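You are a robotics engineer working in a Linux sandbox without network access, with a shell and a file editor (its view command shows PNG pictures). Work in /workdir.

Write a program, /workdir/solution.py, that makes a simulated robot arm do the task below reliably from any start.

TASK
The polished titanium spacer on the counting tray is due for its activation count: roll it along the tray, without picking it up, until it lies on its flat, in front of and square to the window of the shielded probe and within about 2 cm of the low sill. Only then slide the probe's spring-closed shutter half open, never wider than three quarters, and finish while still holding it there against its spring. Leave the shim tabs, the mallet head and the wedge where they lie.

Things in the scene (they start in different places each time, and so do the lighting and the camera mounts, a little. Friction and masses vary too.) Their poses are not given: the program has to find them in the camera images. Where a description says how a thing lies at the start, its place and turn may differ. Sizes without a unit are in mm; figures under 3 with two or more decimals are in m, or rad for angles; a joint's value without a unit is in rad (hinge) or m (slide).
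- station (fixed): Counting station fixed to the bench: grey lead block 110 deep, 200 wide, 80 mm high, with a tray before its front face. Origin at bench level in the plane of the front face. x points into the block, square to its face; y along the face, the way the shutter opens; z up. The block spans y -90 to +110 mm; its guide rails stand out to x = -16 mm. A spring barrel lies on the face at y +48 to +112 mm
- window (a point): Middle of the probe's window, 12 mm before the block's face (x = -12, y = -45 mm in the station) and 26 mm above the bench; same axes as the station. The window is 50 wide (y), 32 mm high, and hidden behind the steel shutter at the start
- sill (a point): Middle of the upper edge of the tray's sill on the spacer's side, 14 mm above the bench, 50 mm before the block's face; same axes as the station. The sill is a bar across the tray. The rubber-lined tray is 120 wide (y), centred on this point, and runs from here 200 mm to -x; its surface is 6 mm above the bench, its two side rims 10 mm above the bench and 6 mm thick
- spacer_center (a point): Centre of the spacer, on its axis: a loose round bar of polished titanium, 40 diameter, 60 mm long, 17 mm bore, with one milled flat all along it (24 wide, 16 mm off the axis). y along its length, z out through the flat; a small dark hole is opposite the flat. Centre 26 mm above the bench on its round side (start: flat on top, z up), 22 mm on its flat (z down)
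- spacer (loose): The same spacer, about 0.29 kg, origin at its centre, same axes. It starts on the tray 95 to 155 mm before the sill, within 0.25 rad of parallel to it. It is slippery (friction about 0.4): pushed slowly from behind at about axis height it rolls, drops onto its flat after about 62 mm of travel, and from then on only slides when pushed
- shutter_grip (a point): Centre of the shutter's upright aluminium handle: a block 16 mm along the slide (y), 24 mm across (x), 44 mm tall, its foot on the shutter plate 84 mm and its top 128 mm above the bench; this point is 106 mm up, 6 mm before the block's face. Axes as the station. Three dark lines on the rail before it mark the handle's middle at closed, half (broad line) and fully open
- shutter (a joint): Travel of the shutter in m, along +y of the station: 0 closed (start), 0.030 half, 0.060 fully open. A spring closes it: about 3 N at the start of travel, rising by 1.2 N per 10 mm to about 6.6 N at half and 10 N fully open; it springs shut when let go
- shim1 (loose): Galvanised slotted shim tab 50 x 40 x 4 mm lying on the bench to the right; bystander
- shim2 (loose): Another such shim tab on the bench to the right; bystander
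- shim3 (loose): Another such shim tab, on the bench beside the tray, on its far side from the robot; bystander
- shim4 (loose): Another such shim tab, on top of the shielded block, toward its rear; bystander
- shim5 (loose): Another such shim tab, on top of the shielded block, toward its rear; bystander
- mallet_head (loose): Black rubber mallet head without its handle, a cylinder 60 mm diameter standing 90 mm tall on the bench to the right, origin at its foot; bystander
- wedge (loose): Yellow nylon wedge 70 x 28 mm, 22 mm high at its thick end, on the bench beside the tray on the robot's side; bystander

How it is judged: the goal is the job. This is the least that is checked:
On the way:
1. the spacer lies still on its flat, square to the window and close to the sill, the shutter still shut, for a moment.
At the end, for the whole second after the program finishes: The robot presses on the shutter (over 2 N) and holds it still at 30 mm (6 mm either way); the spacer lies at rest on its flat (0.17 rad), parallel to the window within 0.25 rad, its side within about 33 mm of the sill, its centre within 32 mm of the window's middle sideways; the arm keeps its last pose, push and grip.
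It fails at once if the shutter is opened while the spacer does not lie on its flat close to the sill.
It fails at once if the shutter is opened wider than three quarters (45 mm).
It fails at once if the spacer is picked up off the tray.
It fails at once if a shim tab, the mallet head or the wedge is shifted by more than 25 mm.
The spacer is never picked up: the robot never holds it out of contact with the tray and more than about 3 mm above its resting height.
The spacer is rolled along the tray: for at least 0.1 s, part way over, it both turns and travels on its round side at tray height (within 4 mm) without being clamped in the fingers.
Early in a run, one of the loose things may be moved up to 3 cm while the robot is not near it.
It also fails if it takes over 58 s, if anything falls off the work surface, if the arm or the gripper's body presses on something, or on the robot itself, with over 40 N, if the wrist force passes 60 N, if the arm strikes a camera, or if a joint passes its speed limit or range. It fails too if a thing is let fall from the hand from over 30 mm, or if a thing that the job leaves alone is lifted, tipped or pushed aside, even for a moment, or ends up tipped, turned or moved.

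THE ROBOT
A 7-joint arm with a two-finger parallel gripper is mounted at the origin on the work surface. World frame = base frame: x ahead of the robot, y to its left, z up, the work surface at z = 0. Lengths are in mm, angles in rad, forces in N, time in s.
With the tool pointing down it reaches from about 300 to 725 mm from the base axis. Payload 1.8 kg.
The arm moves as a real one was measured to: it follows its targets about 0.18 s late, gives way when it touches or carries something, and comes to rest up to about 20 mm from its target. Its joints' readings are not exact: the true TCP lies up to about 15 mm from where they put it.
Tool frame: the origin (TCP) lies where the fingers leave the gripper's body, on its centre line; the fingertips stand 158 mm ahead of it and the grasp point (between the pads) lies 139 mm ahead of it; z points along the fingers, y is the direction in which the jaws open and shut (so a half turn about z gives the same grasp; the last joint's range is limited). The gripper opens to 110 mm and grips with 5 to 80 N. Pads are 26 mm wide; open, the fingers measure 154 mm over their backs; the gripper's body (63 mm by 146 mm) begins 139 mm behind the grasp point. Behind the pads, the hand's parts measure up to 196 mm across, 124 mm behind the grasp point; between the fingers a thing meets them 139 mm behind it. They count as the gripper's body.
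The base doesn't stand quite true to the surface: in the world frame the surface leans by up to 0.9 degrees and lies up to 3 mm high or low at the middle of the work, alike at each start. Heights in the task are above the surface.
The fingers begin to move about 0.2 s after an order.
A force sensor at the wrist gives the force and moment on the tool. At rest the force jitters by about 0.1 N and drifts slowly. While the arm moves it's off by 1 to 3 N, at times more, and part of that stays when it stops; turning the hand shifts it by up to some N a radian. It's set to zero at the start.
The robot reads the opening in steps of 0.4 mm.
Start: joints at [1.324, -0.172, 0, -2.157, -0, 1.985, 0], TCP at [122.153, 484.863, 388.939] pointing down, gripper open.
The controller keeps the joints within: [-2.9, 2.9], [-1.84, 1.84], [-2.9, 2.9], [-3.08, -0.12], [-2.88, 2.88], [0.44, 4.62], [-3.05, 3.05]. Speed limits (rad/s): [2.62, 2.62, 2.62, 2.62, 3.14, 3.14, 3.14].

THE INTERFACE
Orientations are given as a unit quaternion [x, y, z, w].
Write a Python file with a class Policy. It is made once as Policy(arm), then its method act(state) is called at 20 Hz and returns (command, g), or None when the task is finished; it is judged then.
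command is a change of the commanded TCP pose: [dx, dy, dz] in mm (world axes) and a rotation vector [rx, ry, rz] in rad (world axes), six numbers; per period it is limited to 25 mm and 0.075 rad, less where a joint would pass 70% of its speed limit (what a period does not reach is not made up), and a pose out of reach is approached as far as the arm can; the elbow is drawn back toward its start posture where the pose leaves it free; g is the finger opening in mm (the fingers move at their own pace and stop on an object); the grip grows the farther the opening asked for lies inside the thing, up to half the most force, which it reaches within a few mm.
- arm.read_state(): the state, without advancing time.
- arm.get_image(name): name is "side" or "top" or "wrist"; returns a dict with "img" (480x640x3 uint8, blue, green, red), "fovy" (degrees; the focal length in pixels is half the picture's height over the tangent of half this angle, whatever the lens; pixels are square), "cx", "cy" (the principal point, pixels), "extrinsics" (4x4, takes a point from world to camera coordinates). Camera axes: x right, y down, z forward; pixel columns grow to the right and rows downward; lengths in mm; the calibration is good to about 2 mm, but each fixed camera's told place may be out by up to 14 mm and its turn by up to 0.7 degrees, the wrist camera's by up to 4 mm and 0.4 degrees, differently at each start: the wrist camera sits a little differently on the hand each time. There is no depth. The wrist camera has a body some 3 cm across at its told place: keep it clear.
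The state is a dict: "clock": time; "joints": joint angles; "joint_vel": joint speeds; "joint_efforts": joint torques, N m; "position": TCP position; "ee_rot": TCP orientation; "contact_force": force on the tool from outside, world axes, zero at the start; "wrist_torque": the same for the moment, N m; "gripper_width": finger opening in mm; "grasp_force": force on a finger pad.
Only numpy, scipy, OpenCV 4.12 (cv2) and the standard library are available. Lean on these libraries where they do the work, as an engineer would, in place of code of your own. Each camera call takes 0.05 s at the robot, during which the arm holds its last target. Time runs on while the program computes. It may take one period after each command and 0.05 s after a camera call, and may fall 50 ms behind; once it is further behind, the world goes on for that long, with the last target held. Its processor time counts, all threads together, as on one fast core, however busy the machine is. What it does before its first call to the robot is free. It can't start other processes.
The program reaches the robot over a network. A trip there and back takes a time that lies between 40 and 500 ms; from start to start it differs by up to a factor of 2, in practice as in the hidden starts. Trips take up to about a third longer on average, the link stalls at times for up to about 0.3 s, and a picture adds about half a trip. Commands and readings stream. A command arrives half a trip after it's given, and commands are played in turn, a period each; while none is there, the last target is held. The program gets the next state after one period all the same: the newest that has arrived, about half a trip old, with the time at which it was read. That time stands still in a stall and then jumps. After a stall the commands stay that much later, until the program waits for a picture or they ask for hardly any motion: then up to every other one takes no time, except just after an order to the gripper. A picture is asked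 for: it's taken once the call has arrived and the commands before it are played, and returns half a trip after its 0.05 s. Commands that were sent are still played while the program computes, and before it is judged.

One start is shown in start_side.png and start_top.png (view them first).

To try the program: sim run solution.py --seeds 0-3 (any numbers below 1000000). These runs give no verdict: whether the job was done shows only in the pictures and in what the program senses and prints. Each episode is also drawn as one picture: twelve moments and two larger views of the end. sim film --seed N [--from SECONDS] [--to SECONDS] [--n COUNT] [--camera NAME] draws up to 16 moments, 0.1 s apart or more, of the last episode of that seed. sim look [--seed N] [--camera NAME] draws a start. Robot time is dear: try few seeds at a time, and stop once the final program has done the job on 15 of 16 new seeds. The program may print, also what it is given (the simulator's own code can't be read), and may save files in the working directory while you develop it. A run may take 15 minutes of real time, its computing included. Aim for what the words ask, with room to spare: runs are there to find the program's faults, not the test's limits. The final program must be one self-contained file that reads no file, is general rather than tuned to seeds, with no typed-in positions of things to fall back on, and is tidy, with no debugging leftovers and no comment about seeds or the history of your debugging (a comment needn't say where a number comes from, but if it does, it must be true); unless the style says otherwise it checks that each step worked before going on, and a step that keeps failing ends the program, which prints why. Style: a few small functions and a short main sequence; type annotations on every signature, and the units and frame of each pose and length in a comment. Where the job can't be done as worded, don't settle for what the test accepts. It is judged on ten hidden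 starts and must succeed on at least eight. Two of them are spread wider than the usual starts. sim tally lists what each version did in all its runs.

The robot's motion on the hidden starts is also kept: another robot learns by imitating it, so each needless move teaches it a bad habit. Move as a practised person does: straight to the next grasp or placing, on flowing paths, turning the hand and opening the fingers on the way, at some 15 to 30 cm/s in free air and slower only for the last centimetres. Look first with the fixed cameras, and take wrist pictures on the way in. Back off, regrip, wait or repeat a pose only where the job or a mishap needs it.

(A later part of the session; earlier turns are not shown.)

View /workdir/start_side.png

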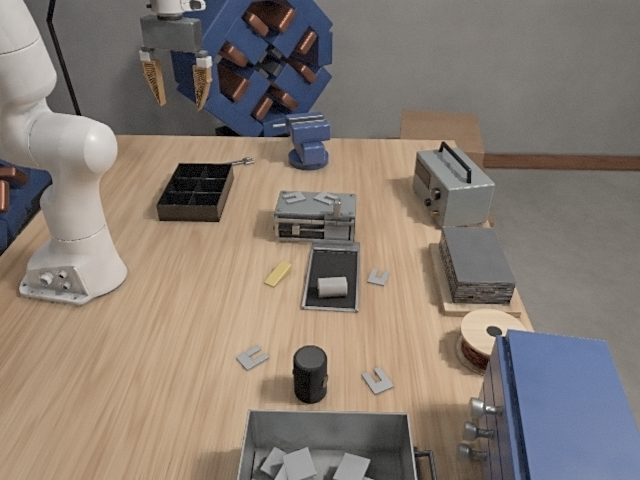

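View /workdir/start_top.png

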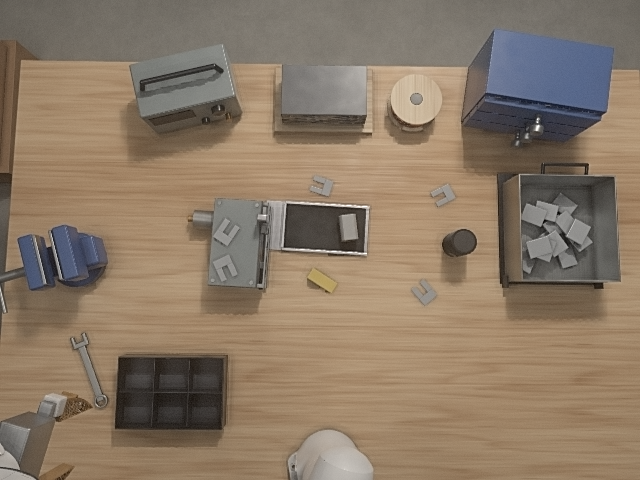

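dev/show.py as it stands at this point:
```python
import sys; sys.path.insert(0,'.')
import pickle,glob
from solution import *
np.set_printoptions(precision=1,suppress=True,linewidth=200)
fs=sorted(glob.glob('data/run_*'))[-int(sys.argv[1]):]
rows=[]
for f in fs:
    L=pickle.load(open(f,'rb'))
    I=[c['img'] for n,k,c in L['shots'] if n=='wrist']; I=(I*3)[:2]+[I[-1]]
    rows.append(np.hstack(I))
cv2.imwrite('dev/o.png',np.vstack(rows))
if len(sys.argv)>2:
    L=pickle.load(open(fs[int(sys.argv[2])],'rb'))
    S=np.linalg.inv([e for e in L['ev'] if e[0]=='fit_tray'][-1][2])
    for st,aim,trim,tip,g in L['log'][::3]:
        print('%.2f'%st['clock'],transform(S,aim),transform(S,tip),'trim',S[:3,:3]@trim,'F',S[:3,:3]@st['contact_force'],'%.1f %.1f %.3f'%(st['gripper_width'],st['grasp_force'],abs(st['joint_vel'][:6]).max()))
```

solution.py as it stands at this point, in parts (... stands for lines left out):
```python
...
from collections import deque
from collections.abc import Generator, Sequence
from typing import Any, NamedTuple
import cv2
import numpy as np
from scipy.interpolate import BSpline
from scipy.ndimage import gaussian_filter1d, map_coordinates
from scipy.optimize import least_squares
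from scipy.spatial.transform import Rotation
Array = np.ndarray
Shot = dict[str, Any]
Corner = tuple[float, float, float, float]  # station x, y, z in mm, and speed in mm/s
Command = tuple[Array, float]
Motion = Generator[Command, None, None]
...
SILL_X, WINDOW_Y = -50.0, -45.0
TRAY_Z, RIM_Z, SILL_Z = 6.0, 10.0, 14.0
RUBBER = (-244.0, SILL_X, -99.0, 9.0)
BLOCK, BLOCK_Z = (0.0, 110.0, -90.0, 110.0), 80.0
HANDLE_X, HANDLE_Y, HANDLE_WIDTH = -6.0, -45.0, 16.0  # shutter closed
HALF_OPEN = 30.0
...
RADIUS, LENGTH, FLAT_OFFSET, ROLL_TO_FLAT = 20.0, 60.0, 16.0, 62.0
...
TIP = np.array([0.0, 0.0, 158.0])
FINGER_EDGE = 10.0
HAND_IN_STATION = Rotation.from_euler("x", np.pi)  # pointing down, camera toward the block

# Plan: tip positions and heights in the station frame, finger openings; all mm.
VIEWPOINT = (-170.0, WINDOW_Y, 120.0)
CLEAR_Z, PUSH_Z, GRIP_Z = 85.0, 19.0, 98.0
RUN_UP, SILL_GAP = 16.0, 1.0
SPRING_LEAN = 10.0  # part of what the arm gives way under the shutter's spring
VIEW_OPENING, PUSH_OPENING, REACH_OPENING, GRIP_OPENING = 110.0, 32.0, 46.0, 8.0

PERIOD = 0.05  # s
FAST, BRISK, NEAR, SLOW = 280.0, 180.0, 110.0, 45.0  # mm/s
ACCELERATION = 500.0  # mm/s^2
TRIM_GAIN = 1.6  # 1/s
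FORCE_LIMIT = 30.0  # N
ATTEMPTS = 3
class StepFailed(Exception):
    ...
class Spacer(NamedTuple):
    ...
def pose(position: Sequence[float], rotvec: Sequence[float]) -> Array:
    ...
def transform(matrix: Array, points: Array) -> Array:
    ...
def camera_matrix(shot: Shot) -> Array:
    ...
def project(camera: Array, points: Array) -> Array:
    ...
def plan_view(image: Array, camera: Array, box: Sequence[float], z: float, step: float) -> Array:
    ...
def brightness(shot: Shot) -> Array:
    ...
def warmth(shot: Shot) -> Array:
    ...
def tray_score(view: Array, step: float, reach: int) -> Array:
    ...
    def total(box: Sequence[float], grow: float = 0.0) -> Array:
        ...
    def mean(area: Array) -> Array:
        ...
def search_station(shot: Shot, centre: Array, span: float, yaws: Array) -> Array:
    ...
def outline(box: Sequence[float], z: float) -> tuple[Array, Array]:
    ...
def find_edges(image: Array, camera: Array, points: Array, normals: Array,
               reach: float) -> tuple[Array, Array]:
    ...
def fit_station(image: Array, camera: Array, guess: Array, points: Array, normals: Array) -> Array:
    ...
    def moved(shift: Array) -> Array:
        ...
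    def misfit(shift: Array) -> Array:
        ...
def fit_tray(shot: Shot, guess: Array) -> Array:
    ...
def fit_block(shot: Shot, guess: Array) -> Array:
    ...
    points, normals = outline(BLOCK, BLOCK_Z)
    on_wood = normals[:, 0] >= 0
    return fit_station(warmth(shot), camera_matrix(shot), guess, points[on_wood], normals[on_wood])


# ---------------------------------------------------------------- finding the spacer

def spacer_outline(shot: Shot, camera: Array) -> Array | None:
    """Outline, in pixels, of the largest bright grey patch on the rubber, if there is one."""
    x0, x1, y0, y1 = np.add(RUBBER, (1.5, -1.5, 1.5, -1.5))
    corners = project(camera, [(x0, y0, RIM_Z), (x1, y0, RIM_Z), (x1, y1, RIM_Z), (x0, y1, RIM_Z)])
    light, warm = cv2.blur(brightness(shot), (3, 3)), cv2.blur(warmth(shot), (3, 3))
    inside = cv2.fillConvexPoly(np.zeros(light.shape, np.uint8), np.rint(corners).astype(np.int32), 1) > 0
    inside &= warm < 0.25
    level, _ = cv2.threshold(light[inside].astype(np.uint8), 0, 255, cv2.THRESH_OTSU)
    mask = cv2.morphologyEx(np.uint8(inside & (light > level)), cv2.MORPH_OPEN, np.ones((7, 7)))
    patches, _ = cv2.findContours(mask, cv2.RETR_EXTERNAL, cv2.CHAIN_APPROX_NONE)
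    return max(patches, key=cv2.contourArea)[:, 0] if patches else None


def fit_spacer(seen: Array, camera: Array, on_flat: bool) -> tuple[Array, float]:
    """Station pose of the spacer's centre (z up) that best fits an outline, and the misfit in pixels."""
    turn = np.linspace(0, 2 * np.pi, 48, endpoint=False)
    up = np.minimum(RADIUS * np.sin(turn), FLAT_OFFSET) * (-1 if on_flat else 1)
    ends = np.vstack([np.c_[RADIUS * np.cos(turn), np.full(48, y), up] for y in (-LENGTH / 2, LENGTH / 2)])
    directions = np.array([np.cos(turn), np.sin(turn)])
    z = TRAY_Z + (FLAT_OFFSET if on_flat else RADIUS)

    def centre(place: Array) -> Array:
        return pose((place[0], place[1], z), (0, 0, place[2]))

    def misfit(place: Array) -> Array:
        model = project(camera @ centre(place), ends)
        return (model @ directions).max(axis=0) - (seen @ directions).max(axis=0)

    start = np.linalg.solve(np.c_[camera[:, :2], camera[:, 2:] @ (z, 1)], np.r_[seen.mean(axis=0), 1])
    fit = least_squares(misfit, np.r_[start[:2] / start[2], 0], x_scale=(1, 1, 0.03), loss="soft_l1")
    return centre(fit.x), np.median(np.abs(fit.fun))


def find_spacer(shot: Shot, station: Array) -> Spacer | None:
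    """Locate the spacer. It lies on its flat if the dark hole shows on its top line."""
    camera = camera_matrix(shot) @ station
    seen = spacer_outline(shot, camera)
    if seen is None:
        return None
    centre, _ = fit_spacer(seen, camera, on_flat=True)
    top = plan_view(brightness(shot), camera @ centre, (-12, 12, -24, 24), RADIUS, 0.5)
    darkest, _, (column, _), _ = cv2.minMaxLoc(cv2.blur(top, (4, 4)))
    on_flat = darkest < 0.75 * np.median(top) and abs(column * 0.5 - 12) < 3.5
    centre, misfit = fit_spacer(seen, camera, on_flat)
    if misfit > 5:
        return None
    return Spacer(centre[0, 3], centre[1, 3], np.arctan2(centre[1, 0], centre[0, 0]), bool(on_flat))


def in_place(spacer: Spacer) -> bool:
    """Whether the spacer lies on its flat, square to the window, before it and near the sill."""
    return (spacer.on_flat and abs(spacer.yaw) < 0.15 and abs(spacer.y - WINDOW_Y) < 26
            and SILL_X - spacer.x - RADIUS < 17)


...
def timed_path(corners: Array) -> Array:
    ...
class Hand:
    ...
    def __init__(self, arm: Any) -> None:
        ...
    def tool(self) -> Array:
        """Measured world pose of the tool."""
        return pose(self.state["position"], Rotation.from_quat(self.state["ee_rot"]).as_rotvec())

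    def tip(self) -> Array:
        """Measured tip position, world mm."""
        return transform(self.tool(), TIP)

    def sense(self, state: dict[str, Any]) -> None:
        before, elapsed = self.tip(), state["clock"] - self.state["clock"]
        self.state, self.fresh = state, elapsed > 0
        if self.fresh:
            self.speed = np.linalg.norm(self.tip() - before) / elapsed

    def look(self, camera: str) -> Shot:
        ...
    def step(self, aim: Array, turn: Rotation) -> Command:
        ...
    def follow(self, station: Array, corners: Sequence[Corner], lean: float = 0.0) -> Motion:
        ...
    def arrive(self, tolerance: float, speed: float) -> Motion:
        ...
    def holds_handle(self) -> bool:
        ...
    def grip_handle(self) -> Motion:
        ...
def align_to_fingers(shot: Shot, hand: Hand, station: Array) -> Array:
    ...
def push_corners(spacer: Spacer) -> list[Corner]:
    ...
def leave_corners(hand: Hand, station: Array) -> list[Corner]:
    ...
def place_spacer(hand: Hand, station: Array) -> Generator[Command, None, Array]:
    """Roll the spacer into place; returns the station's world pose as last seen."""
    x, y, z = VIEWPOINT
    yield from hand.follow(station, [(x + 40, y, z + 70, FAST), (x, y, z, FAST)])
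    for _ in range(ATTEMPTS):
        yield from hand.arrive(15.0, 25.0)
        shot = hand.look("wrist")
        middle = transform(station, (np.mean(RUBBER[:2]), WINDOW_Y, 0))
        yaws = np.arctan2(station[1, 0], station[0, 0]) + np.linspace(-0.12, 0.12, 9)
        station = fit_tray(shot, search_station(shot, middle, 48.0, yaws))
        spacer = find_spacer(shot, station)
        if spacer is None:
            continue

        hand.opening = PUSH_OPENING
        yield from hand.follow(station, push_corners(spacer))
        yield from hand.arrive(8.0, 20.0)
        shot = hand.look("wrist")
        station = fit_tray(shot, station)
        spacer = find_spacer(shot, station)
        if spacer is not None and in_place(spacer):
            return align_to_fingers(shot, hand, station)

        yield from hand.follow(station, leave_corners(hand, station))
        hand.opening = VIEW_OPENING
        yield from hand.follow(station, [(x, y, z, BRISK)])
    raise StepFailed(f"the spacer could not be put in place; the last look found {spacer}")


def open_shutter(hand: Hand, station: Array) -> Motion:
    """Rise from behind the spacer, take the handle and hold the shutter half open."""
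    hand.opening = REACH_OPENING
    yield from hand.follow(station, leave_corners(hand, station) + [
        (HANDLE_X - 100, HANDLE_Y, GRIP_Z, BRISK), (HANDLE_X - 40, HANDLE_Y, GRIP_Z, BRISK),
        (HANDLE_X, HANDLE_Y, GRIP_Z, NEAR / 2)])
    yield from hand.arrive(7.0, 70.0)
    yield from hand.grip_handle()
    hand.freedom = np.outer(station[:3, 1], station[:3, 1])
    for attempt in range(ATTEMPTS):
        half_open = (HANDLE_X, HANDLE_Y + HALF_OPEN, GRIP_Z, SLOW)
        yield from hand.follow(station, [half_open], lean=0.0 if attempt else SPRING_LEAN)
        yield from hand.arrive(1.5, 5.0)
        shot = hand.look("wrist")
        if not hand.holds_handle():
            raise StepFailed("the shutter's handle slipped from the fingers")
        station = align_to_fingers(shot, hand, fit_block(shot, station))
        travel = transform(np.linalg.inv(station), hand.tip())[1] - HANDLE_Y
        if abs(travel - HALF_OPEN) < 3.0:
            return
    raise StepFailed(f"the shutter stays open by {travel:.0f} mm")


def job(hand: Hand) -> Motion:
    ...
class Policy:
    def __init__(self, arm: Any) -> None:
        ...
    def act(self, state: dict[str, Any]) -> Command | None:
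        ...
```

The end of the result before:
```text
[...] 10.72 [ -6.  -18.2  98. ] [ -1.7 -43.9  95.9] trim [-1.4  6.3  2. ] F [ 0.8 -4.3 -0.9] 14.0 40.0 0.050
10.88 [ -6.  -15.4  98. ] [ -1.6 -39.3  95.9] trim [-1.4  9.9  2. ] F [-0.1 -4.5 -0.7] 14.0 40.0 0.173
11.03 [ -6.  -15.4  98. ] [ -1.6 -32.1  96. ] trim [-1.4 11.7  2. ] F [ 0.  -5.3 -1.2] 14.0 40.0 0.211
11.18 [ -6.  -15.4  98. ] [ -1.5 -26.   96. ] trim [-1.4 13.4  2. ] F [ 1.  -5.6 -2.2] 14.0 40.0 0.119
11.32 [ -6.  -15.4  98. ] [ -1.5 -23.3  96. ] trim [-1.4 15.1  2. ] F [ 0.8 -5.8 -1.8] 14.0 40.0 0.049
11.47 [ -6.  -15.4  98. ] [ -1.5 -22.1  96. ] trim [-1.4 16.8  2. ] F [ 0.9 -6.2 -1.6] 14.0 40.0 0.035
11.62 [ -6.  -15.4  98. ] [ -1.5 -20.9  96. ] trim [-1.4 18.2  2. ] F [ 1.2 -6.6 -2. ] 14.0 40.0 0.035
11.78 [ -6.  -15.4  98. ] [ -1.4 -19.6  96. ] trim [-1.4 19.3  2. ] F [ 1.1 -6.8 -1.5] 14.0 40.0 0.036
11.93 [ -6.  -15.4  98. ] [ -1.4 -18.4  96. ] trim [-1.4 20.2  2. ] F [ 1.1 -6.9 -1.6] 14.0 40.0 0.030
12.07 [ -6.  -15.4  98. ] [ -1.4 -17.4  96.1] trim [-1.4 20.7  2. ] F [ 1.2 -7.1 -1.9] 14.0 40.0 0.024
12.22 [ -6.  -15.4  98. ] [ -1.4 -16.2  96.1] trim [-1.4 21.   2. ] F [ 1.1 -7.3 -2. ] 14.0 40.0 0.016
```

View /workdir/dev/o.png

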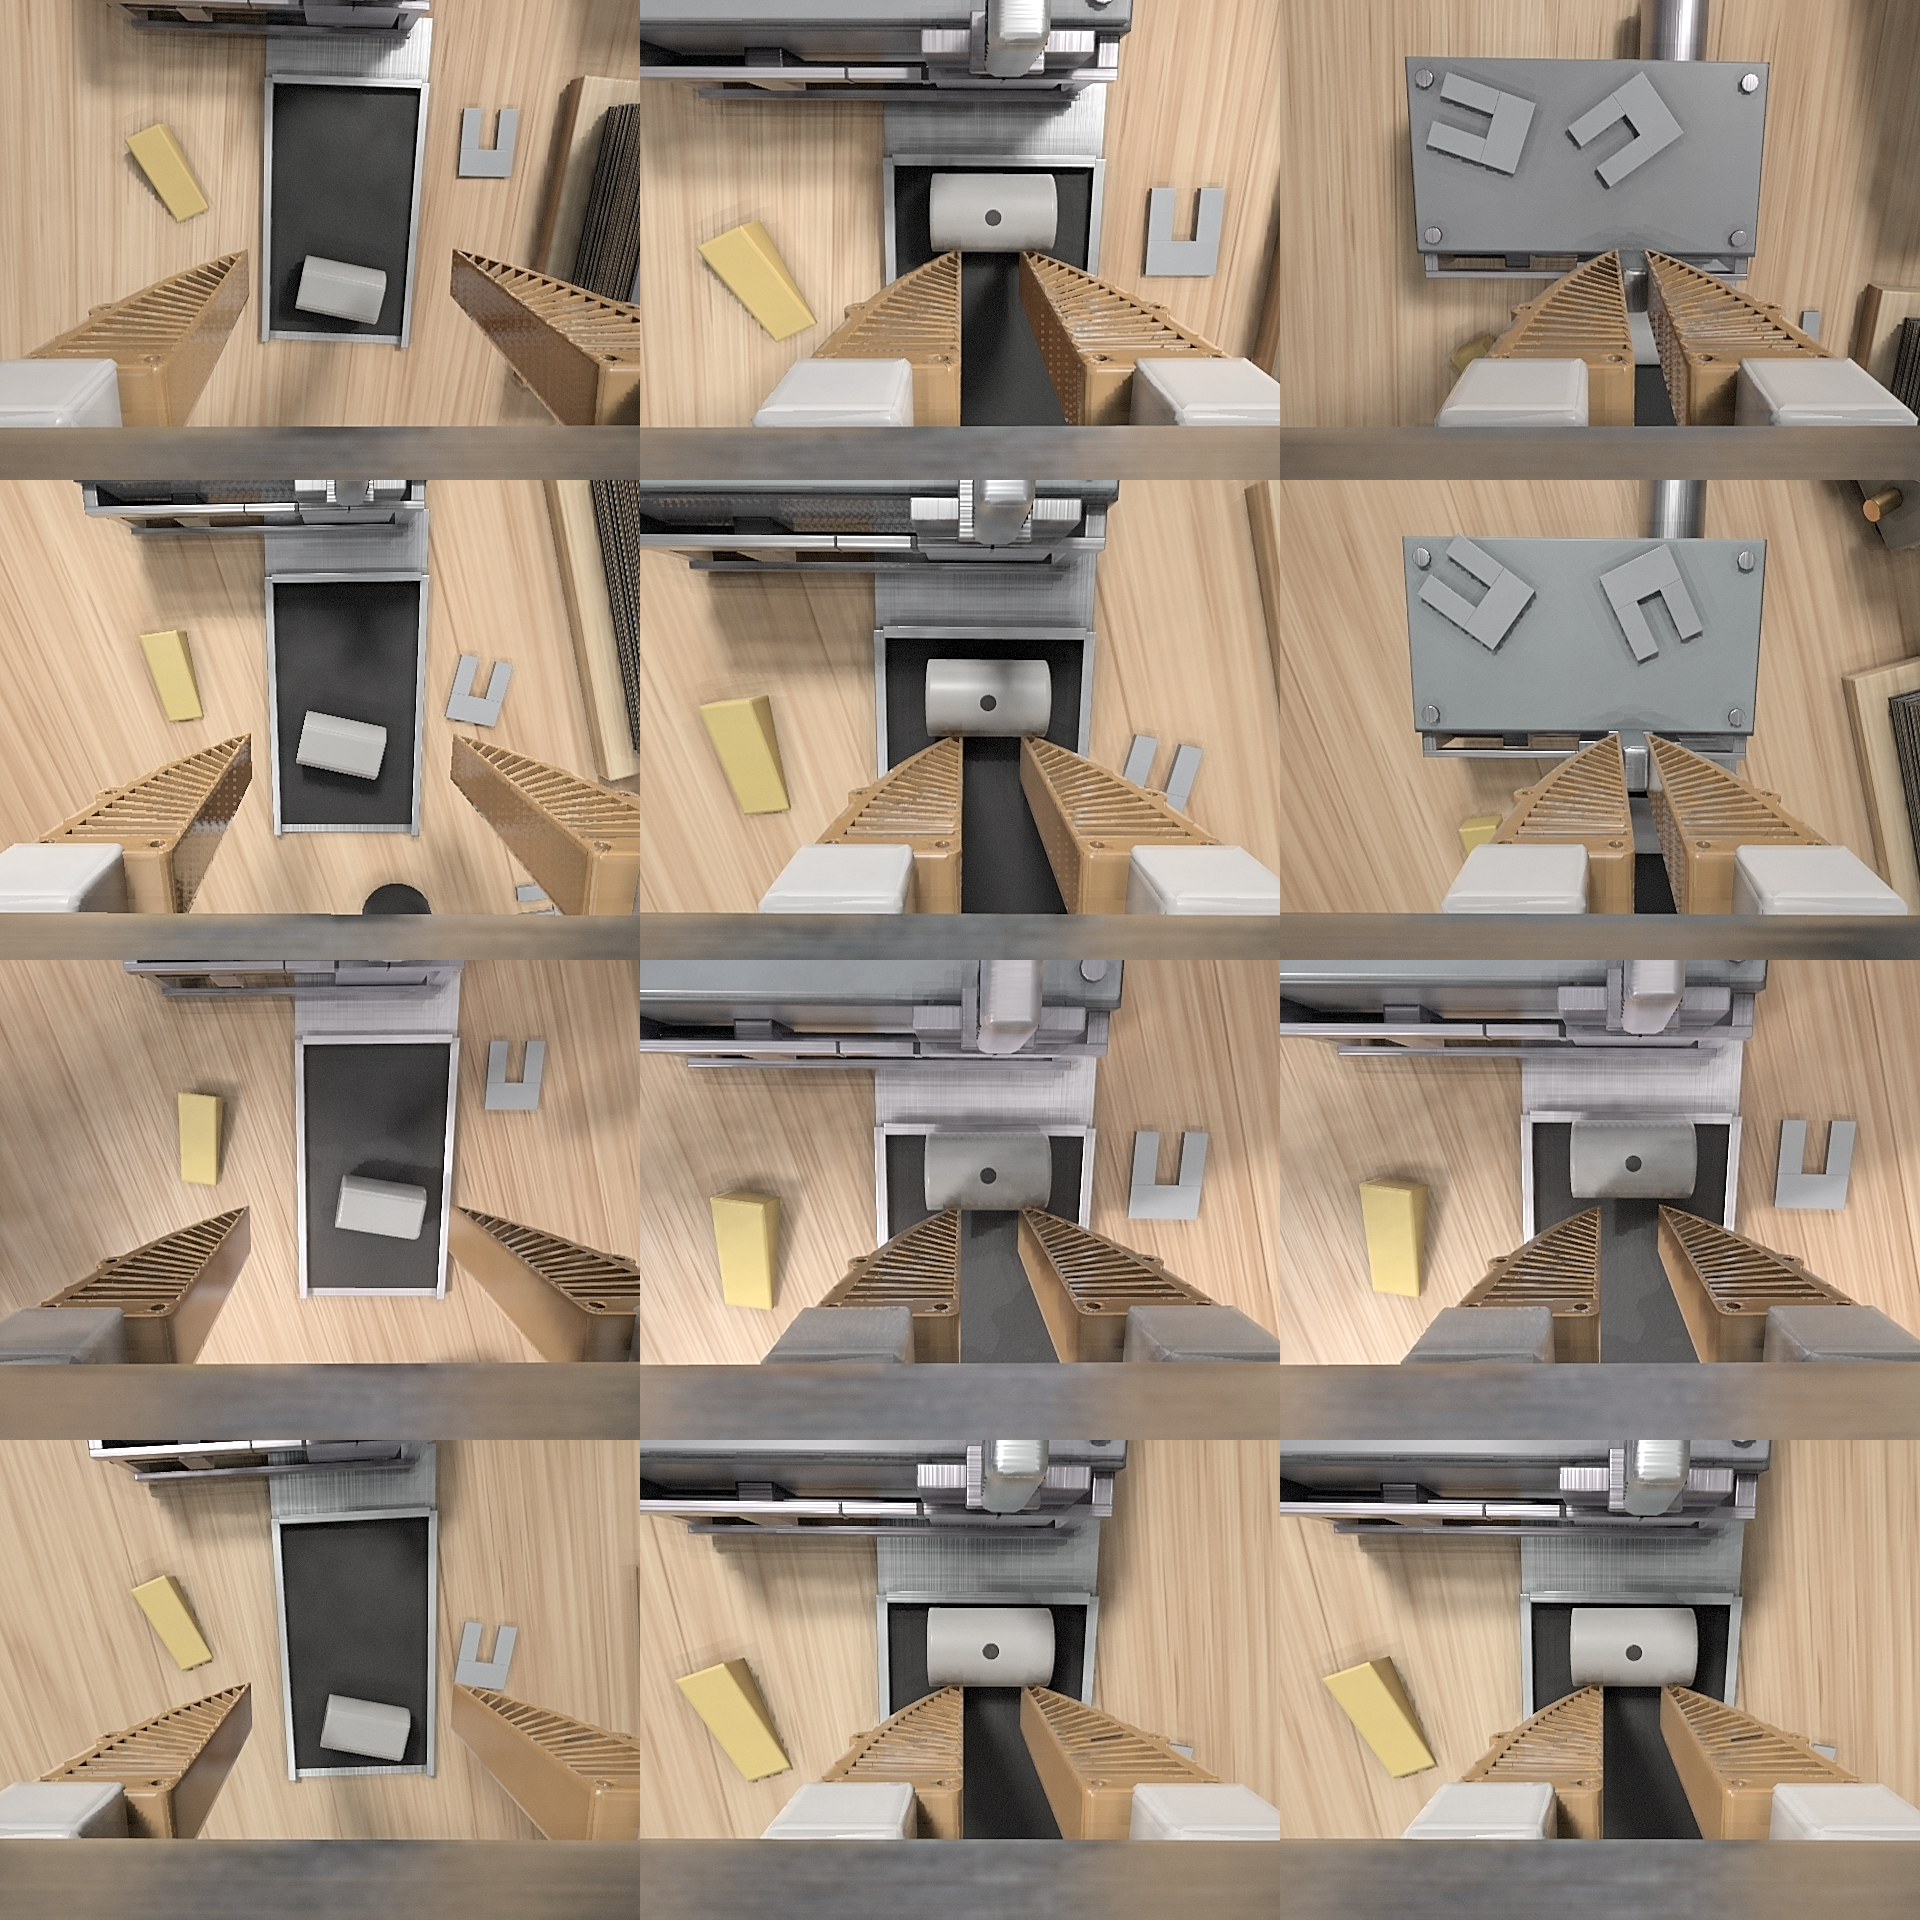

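```bash
cd /workdir; python3 - <<'E'
s=open('solution.py').read()
a=s.index("def spacer_outline"); b=s.index("def fit_spacer")
s=s[:a]+'''def grey_patches(shot: Shot, camera: Array, rear_x: float) -> list[Array]:
    """Outlines, in pixels, of the large bright grey patches on the rubber ahead of station `rear_x`."""
    x0, x1, y0, y1 = np.add((rear_x, *RUBBER[1:]), (1.5, -1.5, 1.5, -1.5))
    corners = project(camera, [(x0, y0, RIM_Z), (x1, y0, RIM_Z), (x1, y1, RIM_Z), (x0, y1, RIM_Z)])
    light, warm = cv2.blur(brightness(shot), (3, 3)), cv2.blur(warmth(shot), (3, 3))
    inside = cv2.fillConvexPoly(np.zeros(light.shape, np.uint8), np.int32(np.rint(corners)), 1) > 0
    inside &= warm < np.median(warm[inside]) + 0.25
    level, _ = cv2.threshold(light[inside].astype(np.uint8), 0, 255, cv2.THRESH_OTSU)
    mask = cv2.morphologyEx(np.uint8(inside & (light > level)), cv2.MORPH_OPEN, np.ones((7, 7)))
    patches, _ = cv2.findContours(mask, cv2.RETR_EXTERNAL, cv2.CHAIN_APPROX_NONE)
    return [patch[:, 0] for patch in patches if cv2.contourArea(patch) > 1500]


'''+s[b:]
a=s.index("def find_spacer"); b=s.index("def in_place")
s=s[:a]+'''def find_spacer(shot: Shot, station: Array, rear_x: float) -> Spacer | None:
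    """The spacer ahead of station `rear_x`. It lies on its flat if the dark hole is on its top line."""
    camera = camera_matrix(shot) @ station
    for seen in grey_patches(shot, camera, rear_x):
        centre, _ = fit_spacer(seen, camera, on_flat=True)
        top = plan_view(brightness(shot), camera @ centre, (-10, 10, -10, 10), RADIUS, 0.5)
        hole = cv2.blur(top, (4, 4)) < 0.7 * np.median(top)
        on_flat = bool(hole.any() and abs(np.nonzero(hole)[1].mean() * 0.5 - 10) < 3.4)
        centre, misfit = fit_spacer(seen, camera, on_flat)
        if misfit < 5:
            yaw = np.arctan2(centre[1, 0], centre[0, 0])
            return Spacer(float(centre[0, 3]), float(centre[1, 3]), float(yaw), on_flat)
    return None


'''+s[b:]
def R(a,b):
    global s
    assert a in s,a
    s=s.replace(a,b)
R('''        spacer = find_spacer(shot, station)
        if spacer is None:''','''        spacer = find_spacer(shot, station, RUBBER[0])
        if spacer is None:''')
R('''        spacer = find_spacer(shot, station)
''','''        spacer = find_spacer(shot, station, hand.tip_in(station)[0] - RADIUS)
''')
R('''    def sense(''','''    def tip_in(self, frame: Array) -> Array:
        """Measured tip position, mm, in the frame with this world pose."""
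        return transform(np.linalg.inv(frame), self.tip())

    def sense(''')
R("transform(np.linalg.inv(station), hand.tip())[1]","hand.tip_in(station)[1]")
R("16.0, 1.0","16.0, 3.0"); R("32.0, 46.0, 8.0","32.0, 56.0, 8.0"); R("RADIUS < 17","RADIUS < 19")
open('solution.py','w').write(s)
E
cat > dev/t5.py <<'E'
import sys; sys.path.insert(0,'.')
import pickle,glob
from solution import *
import solution as s
np.set_printoptions(precision=1,suppress=True,linewidth=200)
f0=s.fit_spacer; M=[]
def f1(*a,**k):
    r=f0(*a,**k); M.append(r); return r
s.fit_spacer=f1
for f in sorted(glob.glob('data/run_*'))[-int(sys.argv[1]):]:
    L=pickle.load(open(f,'rb'))
    W=[(k,c) for n,k,c in L['shots'] if n=='wrist']
    S=[e[2] for e in L['ev'] if e[0]=='fit_tray']
    top=L['shots'][0][2]; St=fit_tray(top,L['ev'][0][2]); out=f[-10:-4]
    for i,((k,c),Si) in enumerate(zip(W,S)):
        if i>1: break
        tip=transform(np.linalg.inv(Si),L['log'][k][3]); sp=find_spacer(c,Si,tip[0]-20 if i%2 else -244)
        out+=' | '+(str(np.array(sp)*[1,1,100,1])+' mis %.1f'%M[-1][1] if sp else 'None')
        if i==1 and sp:
            v=cv2.blur(plan_view(brightness(c),camera_matrix(c)@Si@M[-1][0],(-10,10,-10,10),20,.5),(4,4)); h=np.nonzero(v<.7*np.median(v))
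            out+=' dark %.2f off %.1f n %d'%(v.min()/np.median(v),h[1].mean()*.5-10,len(h[1]))
    v=plan_view(brightness(top),camera_matrix(top)@St,(-238,-56,-93,3),35,1); m=cv2.morphologyEx(np.uint8(v>(np.percentile(v,30)+np.percentile(v,95))/2),cv2.MORPH_OPEN,np.ones((9,9))); r,cn=np.nonzero(m)
    print(out,'| top',np.array([cn.mean()-238,r.mean()-93]))
E
python3 dev/t5.py 6
cat solution.py > dev/touch.py; cat >> dev/touch.py <<'E'
def place_spacer(hand, station):
    x, y, z = VIEWPOINT
    yield from hand.follow(station, [(x + 40, y, z + 70, FAST), (x, y, z, FAST)])
    yield from hand.arrive(15.0, 25.0)
    shot = hand.look("wrist")
    station = fit_tray(shot, search_station(shot, transform(station, (-147, WINDOW_Y, 0)), 48.0, np.arctan2(station[1, 0], station[0, 0]) + np.linspace(-0.12, 0.12, 9)))
    hand.opening=32
    yield from hand.follow(station, [(-95,-45,90,NEAR),(-95,-45,22,NEAR)])
    yield from hand.arrive(3,5)
    f0=hand.state['contact_force'][2]
    for c in hand.follow(station,[(-95,-45,-15,8)]):
        if hand.state['contact_force'][2]-f0>3: break
        yield c
    print('contact at',hand.tip_in(station).round(1),'(tray is 6)')
    raise StepFailed('test over')
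E
sim run dev/touch.py --seeds 1-3 | grep contact
```

```text
663148 | [-187.2  -46.6   -4.     0. ] mis 0.6 | [-82.7 -41.6   1.2   1. ] mis 2.0 dark 0.49 off 0.6 n 168 | top [-186.5  -47. ]
252596 | [-156.6  -36.4   10.4    0. ] mis 0.4 | [-82.1 -33.6   1.3   1. ] mis 1.3 dark 0.41 off 0.2 n 175 | top [-154.5  -36.5]
073958 | [-200.1  -47.1  -15.9    0. ] mis 0.5 | [-73.1 -44.1   0.9   1. ] mis 1.2 dark 0.44 off 0.1 n 171 | top [-197.4  -48.8]
173529 | [-169.1  -40.4  -21.3    0. ] mis 0.9 | [-79.6 -45.8   1.    1. ] mis 1.7 dark 0.38 off 0.1 n 176 | top [-168.3  -40.8]
860202 | [-172.   -47.9  -13.7    0. ] mis 2.1 | [-68.7 -45.2   0.9   1. ] mis 0.9 dark 0.40 off 1.5 n 177 | top [-170.8  -48. ]
708236 | [-203.1  -47.8  -21.8    0. ] mis 0.3 | [-71.7 -45.3   1.    1. ] mis 1.2 dark 0.40 off 0.4 n 178 | top [-200.7  -48. ]
    contact at [-95.  -42.7   5.7] (tray is 6)
    contact at [-95.8 -43.    6.9] (tray is 6)
    contact at [-95.1 -44.6   5.8] (tray is 6)
```

```bash
cd /workdir; sed -i 's/- 10) < 3.4)/- 10) < 4)/' solution.py; cat solution.py dev/tail.py > dev/dbg.py
cat > dev/stats.py <<'E'
import sys; sys.path.insert(0,'.')
import pickle,glob
from solution import *
np.set_printoptions(precision=1,suppress=True,linewidth=200)
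for f in sorted(glob.glob('data/run_*'))[-int(sys.argv[1]):]:
    L=pickle.load(open(f,'rb')); K=[k for n,k,c in L['shots'] if n=='wrist']
    S=[e[2] for e in L['ev'] if e[0]=='fit_tray']; A=[e[2] for e in L['ev'] if e[0][0]=='a']; sp=[e[2] for e in L['ev'] if e[0]=='find_spacer']
    if not A: print(f,'no align'); continue
    I=np.linalg.inv(S[0]); log=L['log']
    aim=transform(I,[l[1] for l in log[K[0]:K[1]]]); tip=transform(I,[l[3] for l in log[K[0]:K[1]]])
    i0=tip[:,0].argmin(); low=tip[:,2]<48; clear=(sp[0][0]-30-tip[low][tip[low][:,2]>30][:,0]).min()
    m=(np.arange(len(tip))>i0)&(tip[:,0]>sp[0][0]-32); a=aim[aim[:,0].argmin():]
    ey=tip[m,1]-np.interp(tip[m,0],a[:,0],a[:,1])
    I=np.linalg.inv(A[0]); t2=transform(I,[l[3] for l in log[K[1]:]]); w=np.array([l[0]['gripper_width'] for l in log[K[1]:]])
    e=(t2[:,0]>-32)&(w>40); g=np.argmax(w<16); tr=np.array([I[:3,:3]@l[2] for l in log[K[1]:]])
    back=t2[0,0]-t2[np.argmax(t2[:,2]>t2[0,2]+4),0]
    print(f[-10:-4],S[0][:2,3].round(),'clear %.0f ey %.0f..%.0f z %.0f..%.0f back %.0f| hy %.0f..%.0f hz %.0f grip'%(clear,ey.min(),ey.max(),tip[m,2].min(),tip[m,2].max(),back,t2[e,1].min()+45,t2[e,1].max()+45,t2[e,2].min()),t2[g]+[6,45,-98],'lean %.0f maxy %.1f slide %.1fs pics %d'%(tr[-1,1]-tr[g,1],t2[:,1].max()+45,(len(t2)-g)/20,len(K)))
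E
sim run dev/dbg.py --seeds 4-11 | grep -v -e fit_ -e drawn; python3 dev/stats.py 8; python3 dev/t5.py 8
```

```text
seed 4: ran (13.94 s, 0.24 s of it while the program computed)
  peaks (forces smoothed over 0.04 s; joint_speed as a share of its limit): {'wrist_N': 9.24, 'joint_speed': 0.24}
  printed:
    t=3.6 spacer gap 102.0 y -2.9 yaw -0.137 flat False
    t=7.9 spacer gap -0.7 y -0.5 yaw 0.009 flat True
        align_to_fingers [589.1  58.8   2. ] [ 1.279e+00 -1.000e-02  1.000e-03] tip [-100.5   -4.3   18.7]
        align_to_fingers [591.3  58.   -0.7] [ 1.278 -0.009 -0.008] tip [ -5.   31.3 100.1]
    /workdir/data/run_1799216577982670525.pkl F [ 7.5 -0.9 -2.2] grip 40.0 14.0
seed 5: ran (14.15 s, 0.33 s of it while the program computed)
  peaks (forces smoothed over 0.04 s; joint_speed as a share of its limit): {'wrist_N': 7.18, 'joint_speed': 0.21}
  printed:
    t=3.3 spacer gap 133.0 y -3.0 yaw -0.211 flat False
    t=8.4 spacer gap 3.6 y -0.4 yaw 0.010 flat True
        align_to_fingers [587.  206.8   5.5] [ 1.414 -0.016  0.015] tip [-108.    -1.6   17.9]
        align_to_fingers [586.7 206.4   2.4] [ 1.414 -0.013 -0.007] tip [ -2.8  28.9 100.5]
    /workdir/data/run_1799216577782466802.pkl F [ 6.8 -0.8 -1.4] grip 40.0 14.0
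seed 6: ran (13.8 s, 0.21 s of it while the program computed)
  peaks (forces smoothed over 0.04 s; joint_speed as a share of its limit): {'wrist_N': 7.69, 'joint_speed': 0.25}
  printed:
    t=4.6 spacer gap 76.7 y 2.9 yaw -0.072 flat False
    t=8.0 spacer gap 11.3 y -1.7 yaw 0.015 flat True
        align_to_fingers [529.9 170.5   9. ] [ 1.483 -0.003  0.004] tip [-111.7   -4.5   15.9]
        align_to_fingers [531.6 170.7   5.5] [ 1.483e+00 -4.000e-03  1.000e-03] tip [ -3.1  30.7 100.5]
    /workdir/data/run_1799216576753529605.pkl F [ 6.4  0.2 -2.3] grip 40.0 14.0
seed 7: ran (13.93 s, 0.34 s of it while the program computed)
  peaks (forces smoothed over 0.04 s; joint_speed as a share of its limit): {'wrist_N': 7.68, 'joint_speed': 0.21}
  printed:
    t=3.1 spacer gap 118.1 y 6.8 yaw 0.137 flat False
    t=7.6 spacer gap 3.2 y 3.0 yaw 0.018 flat True
        align_to_fingers [521.9 234.2   7.6] [ 1.38e+00 -2.00e-02 -1.00e-03] tip [-103.6   -2.3   15.7]
        align_to_fingers [524.8 233.6   5.5] [ 1.377 -0.02  -0.003] tip [-5.1 32.5 98.6]
    /workdir/data/run_1799216575697382239.pkl F [ 7.6 -1.4 -1.8] grip 40.0 14.0
seed 8: ran (12.98 s, 0.32 s of it while the program computed)
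  peaks (forces smoothed over 0.04 s; joint_speed as a share of its limit): {'wrist_N': 7.53, 'joint_speed': 0.3}
  printed:
    t=3.6 spacer gap 85.4 y -1.8 yaw -0.050 flat False
    t=7.5 spacer gap 8.1 y -3.0 yaw 0.018 flat True
        align_to_fingers [479.1 139.6   7. ] [1.767 0.002 0.012] tip [-108.    -0.9   18.9]
        align_to_fingers [480.  140.7   2. ] [1.768e+00 1.000e-03 1.000e-02] tip [ -4.8  29.9 104.3]
    /workdir/data/run_1799216606225164383.pkl F [ 8.6  1.9 -2.9] grip 40.0 14.0
seed 9: ran (13.05 s, 0.12 s of it while the program computed)
  peaks (forces smoothed over 0.04 s; joint_speed as a share of its limit): {'wrist_N': 7.91, 'joint_speed': 0.28}
  printed:
    t=3.8 spacer gap 91.8 y 9.0 yaw 0.191 flat False
    t=7.6 spacer gap 10.7 y 17.2 yaw 0.014 flat True
        align_to_fingers [590.7 114.3   7.7] [1.762 0.004 0.015] tip [-112.1   16.7   19.6]
        align_to_fingers [590.6 114.3   2.9] [ 1.761 -0.    -0.004] tip [ -2.7  28.7 103.2]
    /workdir/data/run_1799216608256455425.pkl F [ 6.1  4.8 -2.7] grip 40.0 14.0
seed 10: ran (13.46 s, 0.23 s of it while the program computed)
  peaks (forces smoothed over 0.04 s; joint_speed as a share of its limit): {'wrist_N': 7.68, 'joint_speed': 0.23}
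  printed:
    t=3.6 spacer gap 104.9 y -7.2 yaw 0.153 flat False
    t=7.9 spacer gap 4.9 y 8.5 yaw 0.012 flat True
        align_to_fingers [517.5  44.6   3.5] [ 1.326 -0.004  0.012] tip [-104.1    7.7   17.8]
        align_to_fingers [ 5.185e+02  4.430e+01 -3.000e-01] [ 1.324e+00  1.000e-03 -5.000e-03] tip [ -4.7  30.1 102.2]
    /workdir/data/run_1799216607890249773.pkl F [ 6.8 -1.1 -2.8] grip 40.0 14.0
seed 11: ran (13.62 s, 0.23 s of it while the program computed)
  peaks (forces smoothed over 0.04 s; joint_speed as a share of its limit): {'wrist_N': 7.75, 'joint_speed': 0.19}
  printed:
    t=3.0 spacer gap 130.9 y 8.4 yaw -0.230 flat False
    t=7.9 spacer gap 10.4 y 0.6 yaw 0.025 flat True
        align_to_fingers [515.6 186.2   5.2] [ 1.238 -0.033  0.006] tip [-108.    -7.2   17. ]
        align_to_fingers [518.3 185.    2.8] [ 1.233 -0.027 -0.008] tip [-3.4 32.6 99.4]
    /workdir/data/run_1799216609797488767.pkl F [ 7.3 -2.4 -1.4] grip 40.0 14.4
8 run
382239 [488. 290.] clear 12 ey -3..5 z 16..20 back 12| hy -0..8 hz 95 grip [ 0.7 -2.4 -2.3] lean 23 maxy 29.5 slide 2.2s pics 3
529605 [492. 222.] clear 16 ey -1..6 z 18..25 back 9| hy 1..6 hz 96 grip [ 3.  -0.7 -1.3] lean 22 maxy 29.1 slide 1.9s pics 3
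466802 [551. 261.] clear 13 ey -4..6 z 17..21 back 9| hy 0..8 hz 96 grip [ 4.5 -0.5 -2.1] lean 22 maxy 29.2 slide 1.9s pics 3
670525 [561. 117.] clear 18 ey -5..2 z 11..21 back 19| hy 1..10 hz 96 grip [ 1.3 -1.  -1.4] lean 23 maxy 29.2 slide 1.9s pics 3
164383 [426. 177.] clear 20 ey -5..0 z 13..20 back 16| hy 2..6 hz 99 grip [1.9 3.6 1.2] lean 19 maxy 28.9 slide 1.8s pics 3
249773 [483. 103.] clear 13 ey -5..6 z 14..19 back 16| hy 1..5 hz 98 grip [ 2.5 -0.  -0.5] lean 21 maxy 29.0 slide 1.9s pics 3
455425 [538. 153.] clear 12 ey -6..2 z 15..20 back 11| hy -5..-0 hz 98 grip [ 5.  -0.1 -0.4] lean 12 maxy 28.8 slide 1.7s pics 3
488767 [494. 245.] clear 15 ey -2..6 z 16..20 back 7| hy -1..7 hz 94 grip [ 3.6 -2.1 -2.7] lean 21 maxy 29.4 slide 1.9s pics 3
382239 | [-188.1  -38.2   13.7    0. ] mis 0.7 | [-73.2 -42.    1.8   1. ] mis 0.2 dark 0.41 off -0.1 n 177 | top [-187.4  -38.3]
529605 | [-146.7  -42.1   -7.2    0. ] mis 1.2 | [-81.3 -46.7   1.5   1. ] mis 0.7 dark 0.45 off 0.1 n 174 | top [-146.1  -42.9]
466802 | [-203.   -48.   -21.1    0. ] mis 0.7 | [-73.6 -45.4   1.    1. ] mis 1.2 dark 0.40 off 0.6 n 179 | top [-200.7  -48. ]
670525 | [-172.   -47.9  -13.7    0. ] mis 2.1 | [-69.3 -45.5   0.9   1. ] mis 0.8 dark 0.38 off 1.5 n 177 | top [-170.8  -48. ]
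164383 | [-155.4  -46.8   -5.     0. ] mis 1.8 | [-78.1 -48.    1.8   1. ] mis 0.6 dark 0.31 off 1.5 n 193 | top [-154.6  -46.7]
249773 | [-174.9  -52.2   15.3    0. ] mis 0.8 | [-74.9 -36.5   1.2   1. ] mis 1.3 dark 0.42 off 0.5 n 178 | top [-173.4  -52.6]
455425 | [-161.8  -36.    19.1    0. ] mis 1.3 | [-80.7 -27.8   1.4   1. ] mis 2.1 dark 0.52 off 1.3 n 158 | top [-160.1  -37.1]
488767 | [-200.9  -36.6  -23.     0. ] mis 2.3 | [-80.4 -44.4   2.5   1. ] mis 0.6 dark 0.30 off 0.3 n 190 | top [-198.3  -36.6]
```

```bash
cd /workdir; python3 dev/show.py 8 3 | sed -n '12,56p';echo; python3 dev/show.py 8 4 | sed -n '18,46p'
```

```text
1.96 [  8.7 190.6 194.7] [ 48.9 262.2 206.5] trim [-4.1  2.7  0.2] F [-0.1  0.1  0.9] 110.0 0.0 0.381
2.11 [-14.7 156.2 189.3] [ 25.9 229.4 202.2] trim [-2.6  1.9 -0.4] F [0.1 0.2 0.5] 110.0 0.0 0.362
2.26 [-38.4 122.  183.2] [  3.3 197.9 197.3] trim [-1.3  0.5 -1. ] F [-0.4 -0.4 -0.3] 110.0 0.0 0.360
2.41 [-62.3  88.2 176.2] [-19.4 167.5 189.5] trim [-0.3 -1.3 -1.3] F [-0.1  0.4 -1. ] 110.0 0.0 0.333
2.56 [-86.7  55.  167.9] [-42.8 133.6 182.7] trim [ 1.3 -2.1 -0.8] F [-0.4 -0.1 -0.3] 110.0 0.0 0.376
2.71 [-111.6   22.9  157.6] [-66.9  98.3 176.3] trim [ 2.2 -3.8 -0.8] F [ 0.  -0.5 -0.6] 110.0 0.0 0.474
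2.86 [-134.6   -3.9  145.2] [-88.9  65.4 169.1] trim [ 3.4 -5.  -0.8] F [-0.3 -0.4 -0.9] 110.0 0.0 0.554
3.01 [-151.3  -19.7  132.5] [-111.2   33.2  159.9] trim [ 5.3 -5.  -0.4] F [ 0.9 -0.  -0.2] 110.0 0.0 0.617
3.16 [-160.5  -24.9  122. ] [-133.3    4.8  147.7] trim [ 6.8 -5.1 -0.1] F [-0.4 -1.1  0.9] 110.0 0.0 0.567
3.31 [-162.6  -25.2  118.7] [-150.6  -13.8  133.4] trim [ 7.9 -5.5  0.6] F [-0.7 -1.9  0.8] 110.0 0.0 0.401
3.46 [-162.6  -25.2  118.7] [-159.8  -21.5  120.6] trim [ 7.8 -6.5  0.7] F [-0.5 -1.5 -1. ] 110.0 0.0 0.235
3.61 [-163.6  -25.6  118.1] [-158.2  -23.8  115.7] trim [ 7.2 -7.1  1.3] F [ 0.8 -0.2 -0.5] 110.0 0.0 0.207
3.97 [-170.7  -28.4  113.7] [-158.2  -25.7  117.1] trim [ 6.1 -7.   1.7] F [ 0.2 -0.  -0.1] 110.0 0.0 0.026
3.97 [-186.9  -34.8  102.7] [-158.2  -25.7  117.1] trim [ 6.1 -7.   1.7] F [ 0.2 -0.  -0.1] 110.0 0.0 0.026
4.27 [-206.2  -42.4   86.7] [-163.1  -26.7  116.7] trim [ 5.8 -6.9  1.9] F [-0.1 -0.2 -0.6] 51.0 0.0 0.055
4.42 [-219.7  -47.7   67.2] [-166.6  -27.5  116. ] trim [ 4.5 -7.2  1.2] F [1.1 0.3 0.7] 32.9 0.0 0.167
4.57 [-220.6  -48.1   46.8] [-177.5  -32.4  110.1] trim [ 2.7 -7.8 -0.7] F [2.3 0.8 0.2] 32.1 0.0 0.313
4.72 [-220.6  -48.1   31.4] [-197.8  -39.9   96.2] trim [ 0.9 -8.4 -2.7] F [ 0.1 -0.8 -0.3] 32.1 0.0 0.365
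4.87 [-219.1  -48.1   21.1] [-216.5  -46.4   76.7] trim [-0.6 -9.  -4.6] F [ 0.6 -0.8  1.6] 32.1 0.0 0.324
5.02 [-213.2  -48.1   17.5] [-223.6  -50.1   54.1] trim [-0.2 -8.8 -6.5] F [-0.3 -0.4 -0.5] 32.1 0.0 0.322
5.17 [-206.5  -48.4   17.5] [-222.6  -51.3   33.3] trim [ 0.4 -8.1 -8.3] F [ 0.9 -0.4 -0.9] 32.1 0.0 0.255
5.32 [-199.8  -49.1   17.5] [-221.4  -51.6   18.1] trim [ 1.1 -7.3 -8.6] F [ 0.2 -0.3 -0.5] 32.1 0.0 0.169
5.47 [-193.1  -49.8   17.5] [-217.7  -51.2   10.1] trim [ 2.5 -6.5 -7.3] F [-1.1  0.3  0.2] 32.1 0.6 0.146
5.62 [-186.4  -50.7   17.5] [-216.9  -51.4    9.5] trim [ 4.4 -6.  -5.3] F [-5.   1.8  5.6] 32.1 2.8 0.090
5.77 [-179.7  -51.6   17.5] [-216.2  -51.4    9.4] trim [ 6.4 -6.  -3.4] F [-6.8  1.2  5.3] 32.1 2.7 0.097
5.92 [-173.   -52.5   17.5] [-208.1  -52.4    9.7] trim [ 8.5 -6.2 -1.5] F [-4.5  0.1  2.5] 32.1 1.4 0.165
6.07 [-166.3  -53.2   17.5] [-191.3  -52.3   10. ] trim [10.4 -6.   0.3] F [-0.9 -0.7  0.5] 32.1 0.6 0.202
6.22 [-159.5  -53.6   17.5] [-174.2  -51.2   10.4] trim [10.5 -6.   2. ] F [ 1.  -0.4 -0. ] 32.1 0.0 0.153
6.37 [-152.8  -53.8   17.5] [-163.3  -51.9   11.8] trim [10.4 -6.4  3.5] F [-0.   0.4  0. ] 32.1 0.1 0.094
6.52 [-146.   -53.6   17.5] [-155.9  -53.8   13.8] trim [10.4 -6.5  4.5] F [-0.  -0.1  0.4] 32.1 0.3 0.077
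6.67 [-139.3  -53.2   17.5] [-148.5  -55.3   15.5] trim [10.6 -6.3  5.1] F [-0.1 -0.3 -0.1] 32.1 0.0 0.082
6.82 [-132.6  -52.5   17.5] [-141.5  -56.3   17. ] trim [10.5 -5.7  5.4] F [ 0.5  0.2 -0.6] 32.1 0.0 0.079
6.97 [-125.9  -51.6   17.5] [-136.8  -57.1   18.2] trim [10.4 -4.8  5.3] F [-1.3 -1.3 -0.5] 32.1 0.7 0.061
7.12 [-119.2  -50.5   17.5] [-133.5  -57.6   19. ] trim [10.2 -3.7  5. ] F [-2.7 -0.5 -0.1] 32.1 1.3 0.058
7.27 [-112.6  -49.2   17.5] [-129.   -57.    19.2] trim [10.1 -2.5  4.6] F [-2.4 -0.6  0.6] 32.1 1.3 0.071
7.42 [-106.6  -47.8   17.5] [-122.2  -55.7   19.4] trim [ 9.8 -1.4  4.1] F [-2.1 -0.6 -0. ] 32.1 1.2 0.084
7.57 [-105.6  -47.5   17.5] [-115.3  -53.8   19.2] trim [ 9.4 -0.4  3.7] F [-2.4 -0.9  0.4] 32.1 1.2 0.079
7.72 [-105.6  -47.5   17.5] [-109.   -51.7   19. ] trim [9.  0.3 3.3] F [-2.2 -1.1  0.4] 32.1 1.2 0.075
7.87 [-105.6  -47.5   17.5] [-103.3  -49.9   18.8] trim [8.7 1.  3. ] F [-1.4 -1.4  0.4] 32.1 1.1 0.057
8.35 [-108.1  -47.5   17.7] [-100.5  -48.9   18.7] trim [7.6 1.4 2.7] F [-1.5 -1.  -0.3] 32.1 1.0 0.016
8.50 [-120.6  -47.5   20.7] [-100.6  -48.9   18.7] trim [6.4 1.7 2.4] F [-1.2 -0.8 -0.4] 32.1 0.9 0.014
8.65 [-129.7  -47.5   35.8] [-102.1  -48.9   18.4] trim [5.3 2.  2.1] F [ 0.4 -0.1 -0.3] 48.8 0.0 0.065
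8.80 [-124.2  -47.    59.2] [-109.6  -50.9   18.5] trim [4.9 2.6 2. ] F [ 0.8 -0.3 -0.6] 55.6 0.0 0.130
8.95 [-112.6  -45.6   83.2] [-119.4  -53.8   26.4] trim [3.9 3.9 1.6] F [ 0.  -1.1 -1.3] 55.9 0.0 0.214
9.10 [-89.8 -44.7  96.6] [-118.3  -51.2   46.7] trim [1.9 5.1 2.1] F [-0.8 -0.8  0.4] 55.9 0.0 0.348

2.91 [-161.7  -42.4  118.7] [-82.1   1.4 158. ] trim [-6.9 -5.8 -2.5] F [-0.6 -0.5 -0.3] 110.0 0.0 0.444
3.06 [-164.7  -42.7  114.4] [-120.6  -15.9  147.5] trim [-9.2 -7.4 -4.4] F [-2.4  0.6  0.3] 110.0 0.0 0.533
3.21 [-164.7  -42.7  114.4] [-148.9  -28.8  134.5] trim [-11.   -9.   -6.3] F [-1.4 -2.6  0.3] 110.0 0.0 0.495
3.36 [-164.7  -42.7  114.4] [-166.   -36.1  119.9] trim [-11.1 -10.7  -7.7] F [-1.6 -2.6 -1.4] 110.0 0.0 0.365
3.50 [-164.7  -42.7  114.4] [-174.2  -38.6  109.3] trim [ -9.5 -11.8  -7.2] F [-1.4 -1.4 -1. ] 110.0 0.0 0.221
3.66 [-165.5  -42.7  113.8] [-174.   -44.8  106.1] trim [ -7.5 -12.   -5.3] F [-1.  -1.9 -0.3] 110.0 0.0 0.207
4.19 [-172.4  -43.5  108.1] [-172.8  -46.2  107.1] trim [ -5.6 -11.2  -3.6] F [-0.8 -1.5 -0.2] 110.0 0.0 0.037
4.35 [-187.3  -45.1   94. ] [-173.4  -46.1  106.9] trim [ -4.7 -10.5  -2.7] F [-0.3 -1.6 -0. ] 98.3 0.0 0.162
4.50 [-201.6  -46.7   73.2] [-178.6  -46.1  103.8] trim [ -4.5 -10.   -2.6] F [-0.4 -1.5  0.6] 43.1 0.0 0.233
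4.64 [-204.   -47.    51.7] [-191.5  -48.2   93.6] trim [-4.1 -9.4 -3. ] F [-0.9 -1.8  0.9] 32.5 0.0 0.288
4.80 [-204.  -47.   35.] [-207.1  -50.1   72.9] trim [-2.8 -8.6 -2.9] F [-1.5 -2.1 -0.3] 32.1 0.0 0.370
4.95 [-203.4  -47.    23.4] [-211.2  -50.5   49.4] trim [-1.2 -7.8 -2.6] F [-0.6 -1.4 -0.6] 32.1 0.0 0.319
5.09 [-198.4  -47.    17.8] [-208.   -50.1   30.9] trim [ 0.  -7.  -2.8] F [-0.6 -0.8 -0.8] 32.1 0.0 0.219
5.25 [-191.7  -47.1   17.5] [-203.7  -49.6   18.1] trim [ 0.5 -6.3 -2.3] F [-0.7 -2.  -1.2] 32.1 0.0 0.168
5.40 [-185.   -47.3   17.5] [-198.2  -49.1   13.4] trim [ 0.7 -5.8 -1.5] F [-1.2 -0.9 -0.5] 32.1 0.0 0.145
5.55 [-178.2  -47.6   17.5] [-191.6  -50.1   12.6] trim [ 0.7 -5.2 -0.3] F [-0.9 -1.5 -0.4] 32.1 0.0 0.136
5.70 [-171.5  -47.9   17.5] [-184.6  -51.2   11.9] trim [ 0.7 -4.3  1. ] F [-2.4 -1.3 -0.3] 32.1 1.1 0.128
5.85 [-164.7  -48.2   17.5] [-177.7  -52.3   11.9] trim [ 0.6 -3.2  2.4] F [-1.2 -1.8  0.1] 32.1 0.0 0.131
5.99 [-158.   -48.6   17.6] [-170.5  -52.8   12.6] trim [ 0.9 -2.1  3.6] F [-1.7 -1.9 -0.7] 32.1 0.0 0.121
6.15 [-151.2  -48.9   17.6] [-162.4  -52.8   14.1] trim [ 0.9 -1.   4.6] F [-1.5 -2.  -0.4] 32.1 0.0 0.116
6.30 [-144.5  -49.    17.6] [-155.   -52.4   15.6] trim [ 0.8 -0.   5.2] F [-0.8 -1.8  0.1] 32.1 0.0 0.108
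6.45 [-137.7  -49.    17.6] [-148.   -51.7   16.8] trim [0.6 0.7 5.4] F [-1.5 -2.1  0.2] 32.1 0.3 0.105
6.60 [-131.   -48.7   17.6] [-141.1  -50.7   17.5] trim [0.8 1.2 5.5] F [-1.5 -1.9  0.1] 32.1 0.2 0.098
6.75 [-124.3  -48.3   17.6] [-134.2  -49.6   17.7] trim [1.1 1.5 5.5] F [-0.9 -2.  -0.1] 32.1 0.0 0.098
6.90 [-117.6  -47.5   17.6] [-126.6  -48.3   17.6] trim [1.2 1.5 5.4] F [-0.9 -1.7  0. ] 32.1 0.0 0.099
7.05 [-110.9  -46.4   17.6] [-119.6  -47.4   17.4] trim [1.1 1.4 5.5] F [-0.6 -2.2 -0.8] 32.1 0.2 0.084
7.20 [-105.8  -45.4   17.6] [-117.   -47.1   17.7] trim [1.1 1.3 5.5] F [-3.7 -1.6  0.2] 32.1 1.3 0.055
7.35 [-105.6  -45.3   17.6] [-113.5  -46.7   18.2] trim [1.2 1.3 5.4] F [-3.9 -1.8 -0.1] 32.1 1.4 0.069
7.50 [-105.6  -45.3   17.6] [-109.1  -46.3   18.7] trim [1.2 1.3 5.1] F [-3.  -2.1  1.2] 32.1 1.3 0.050
```

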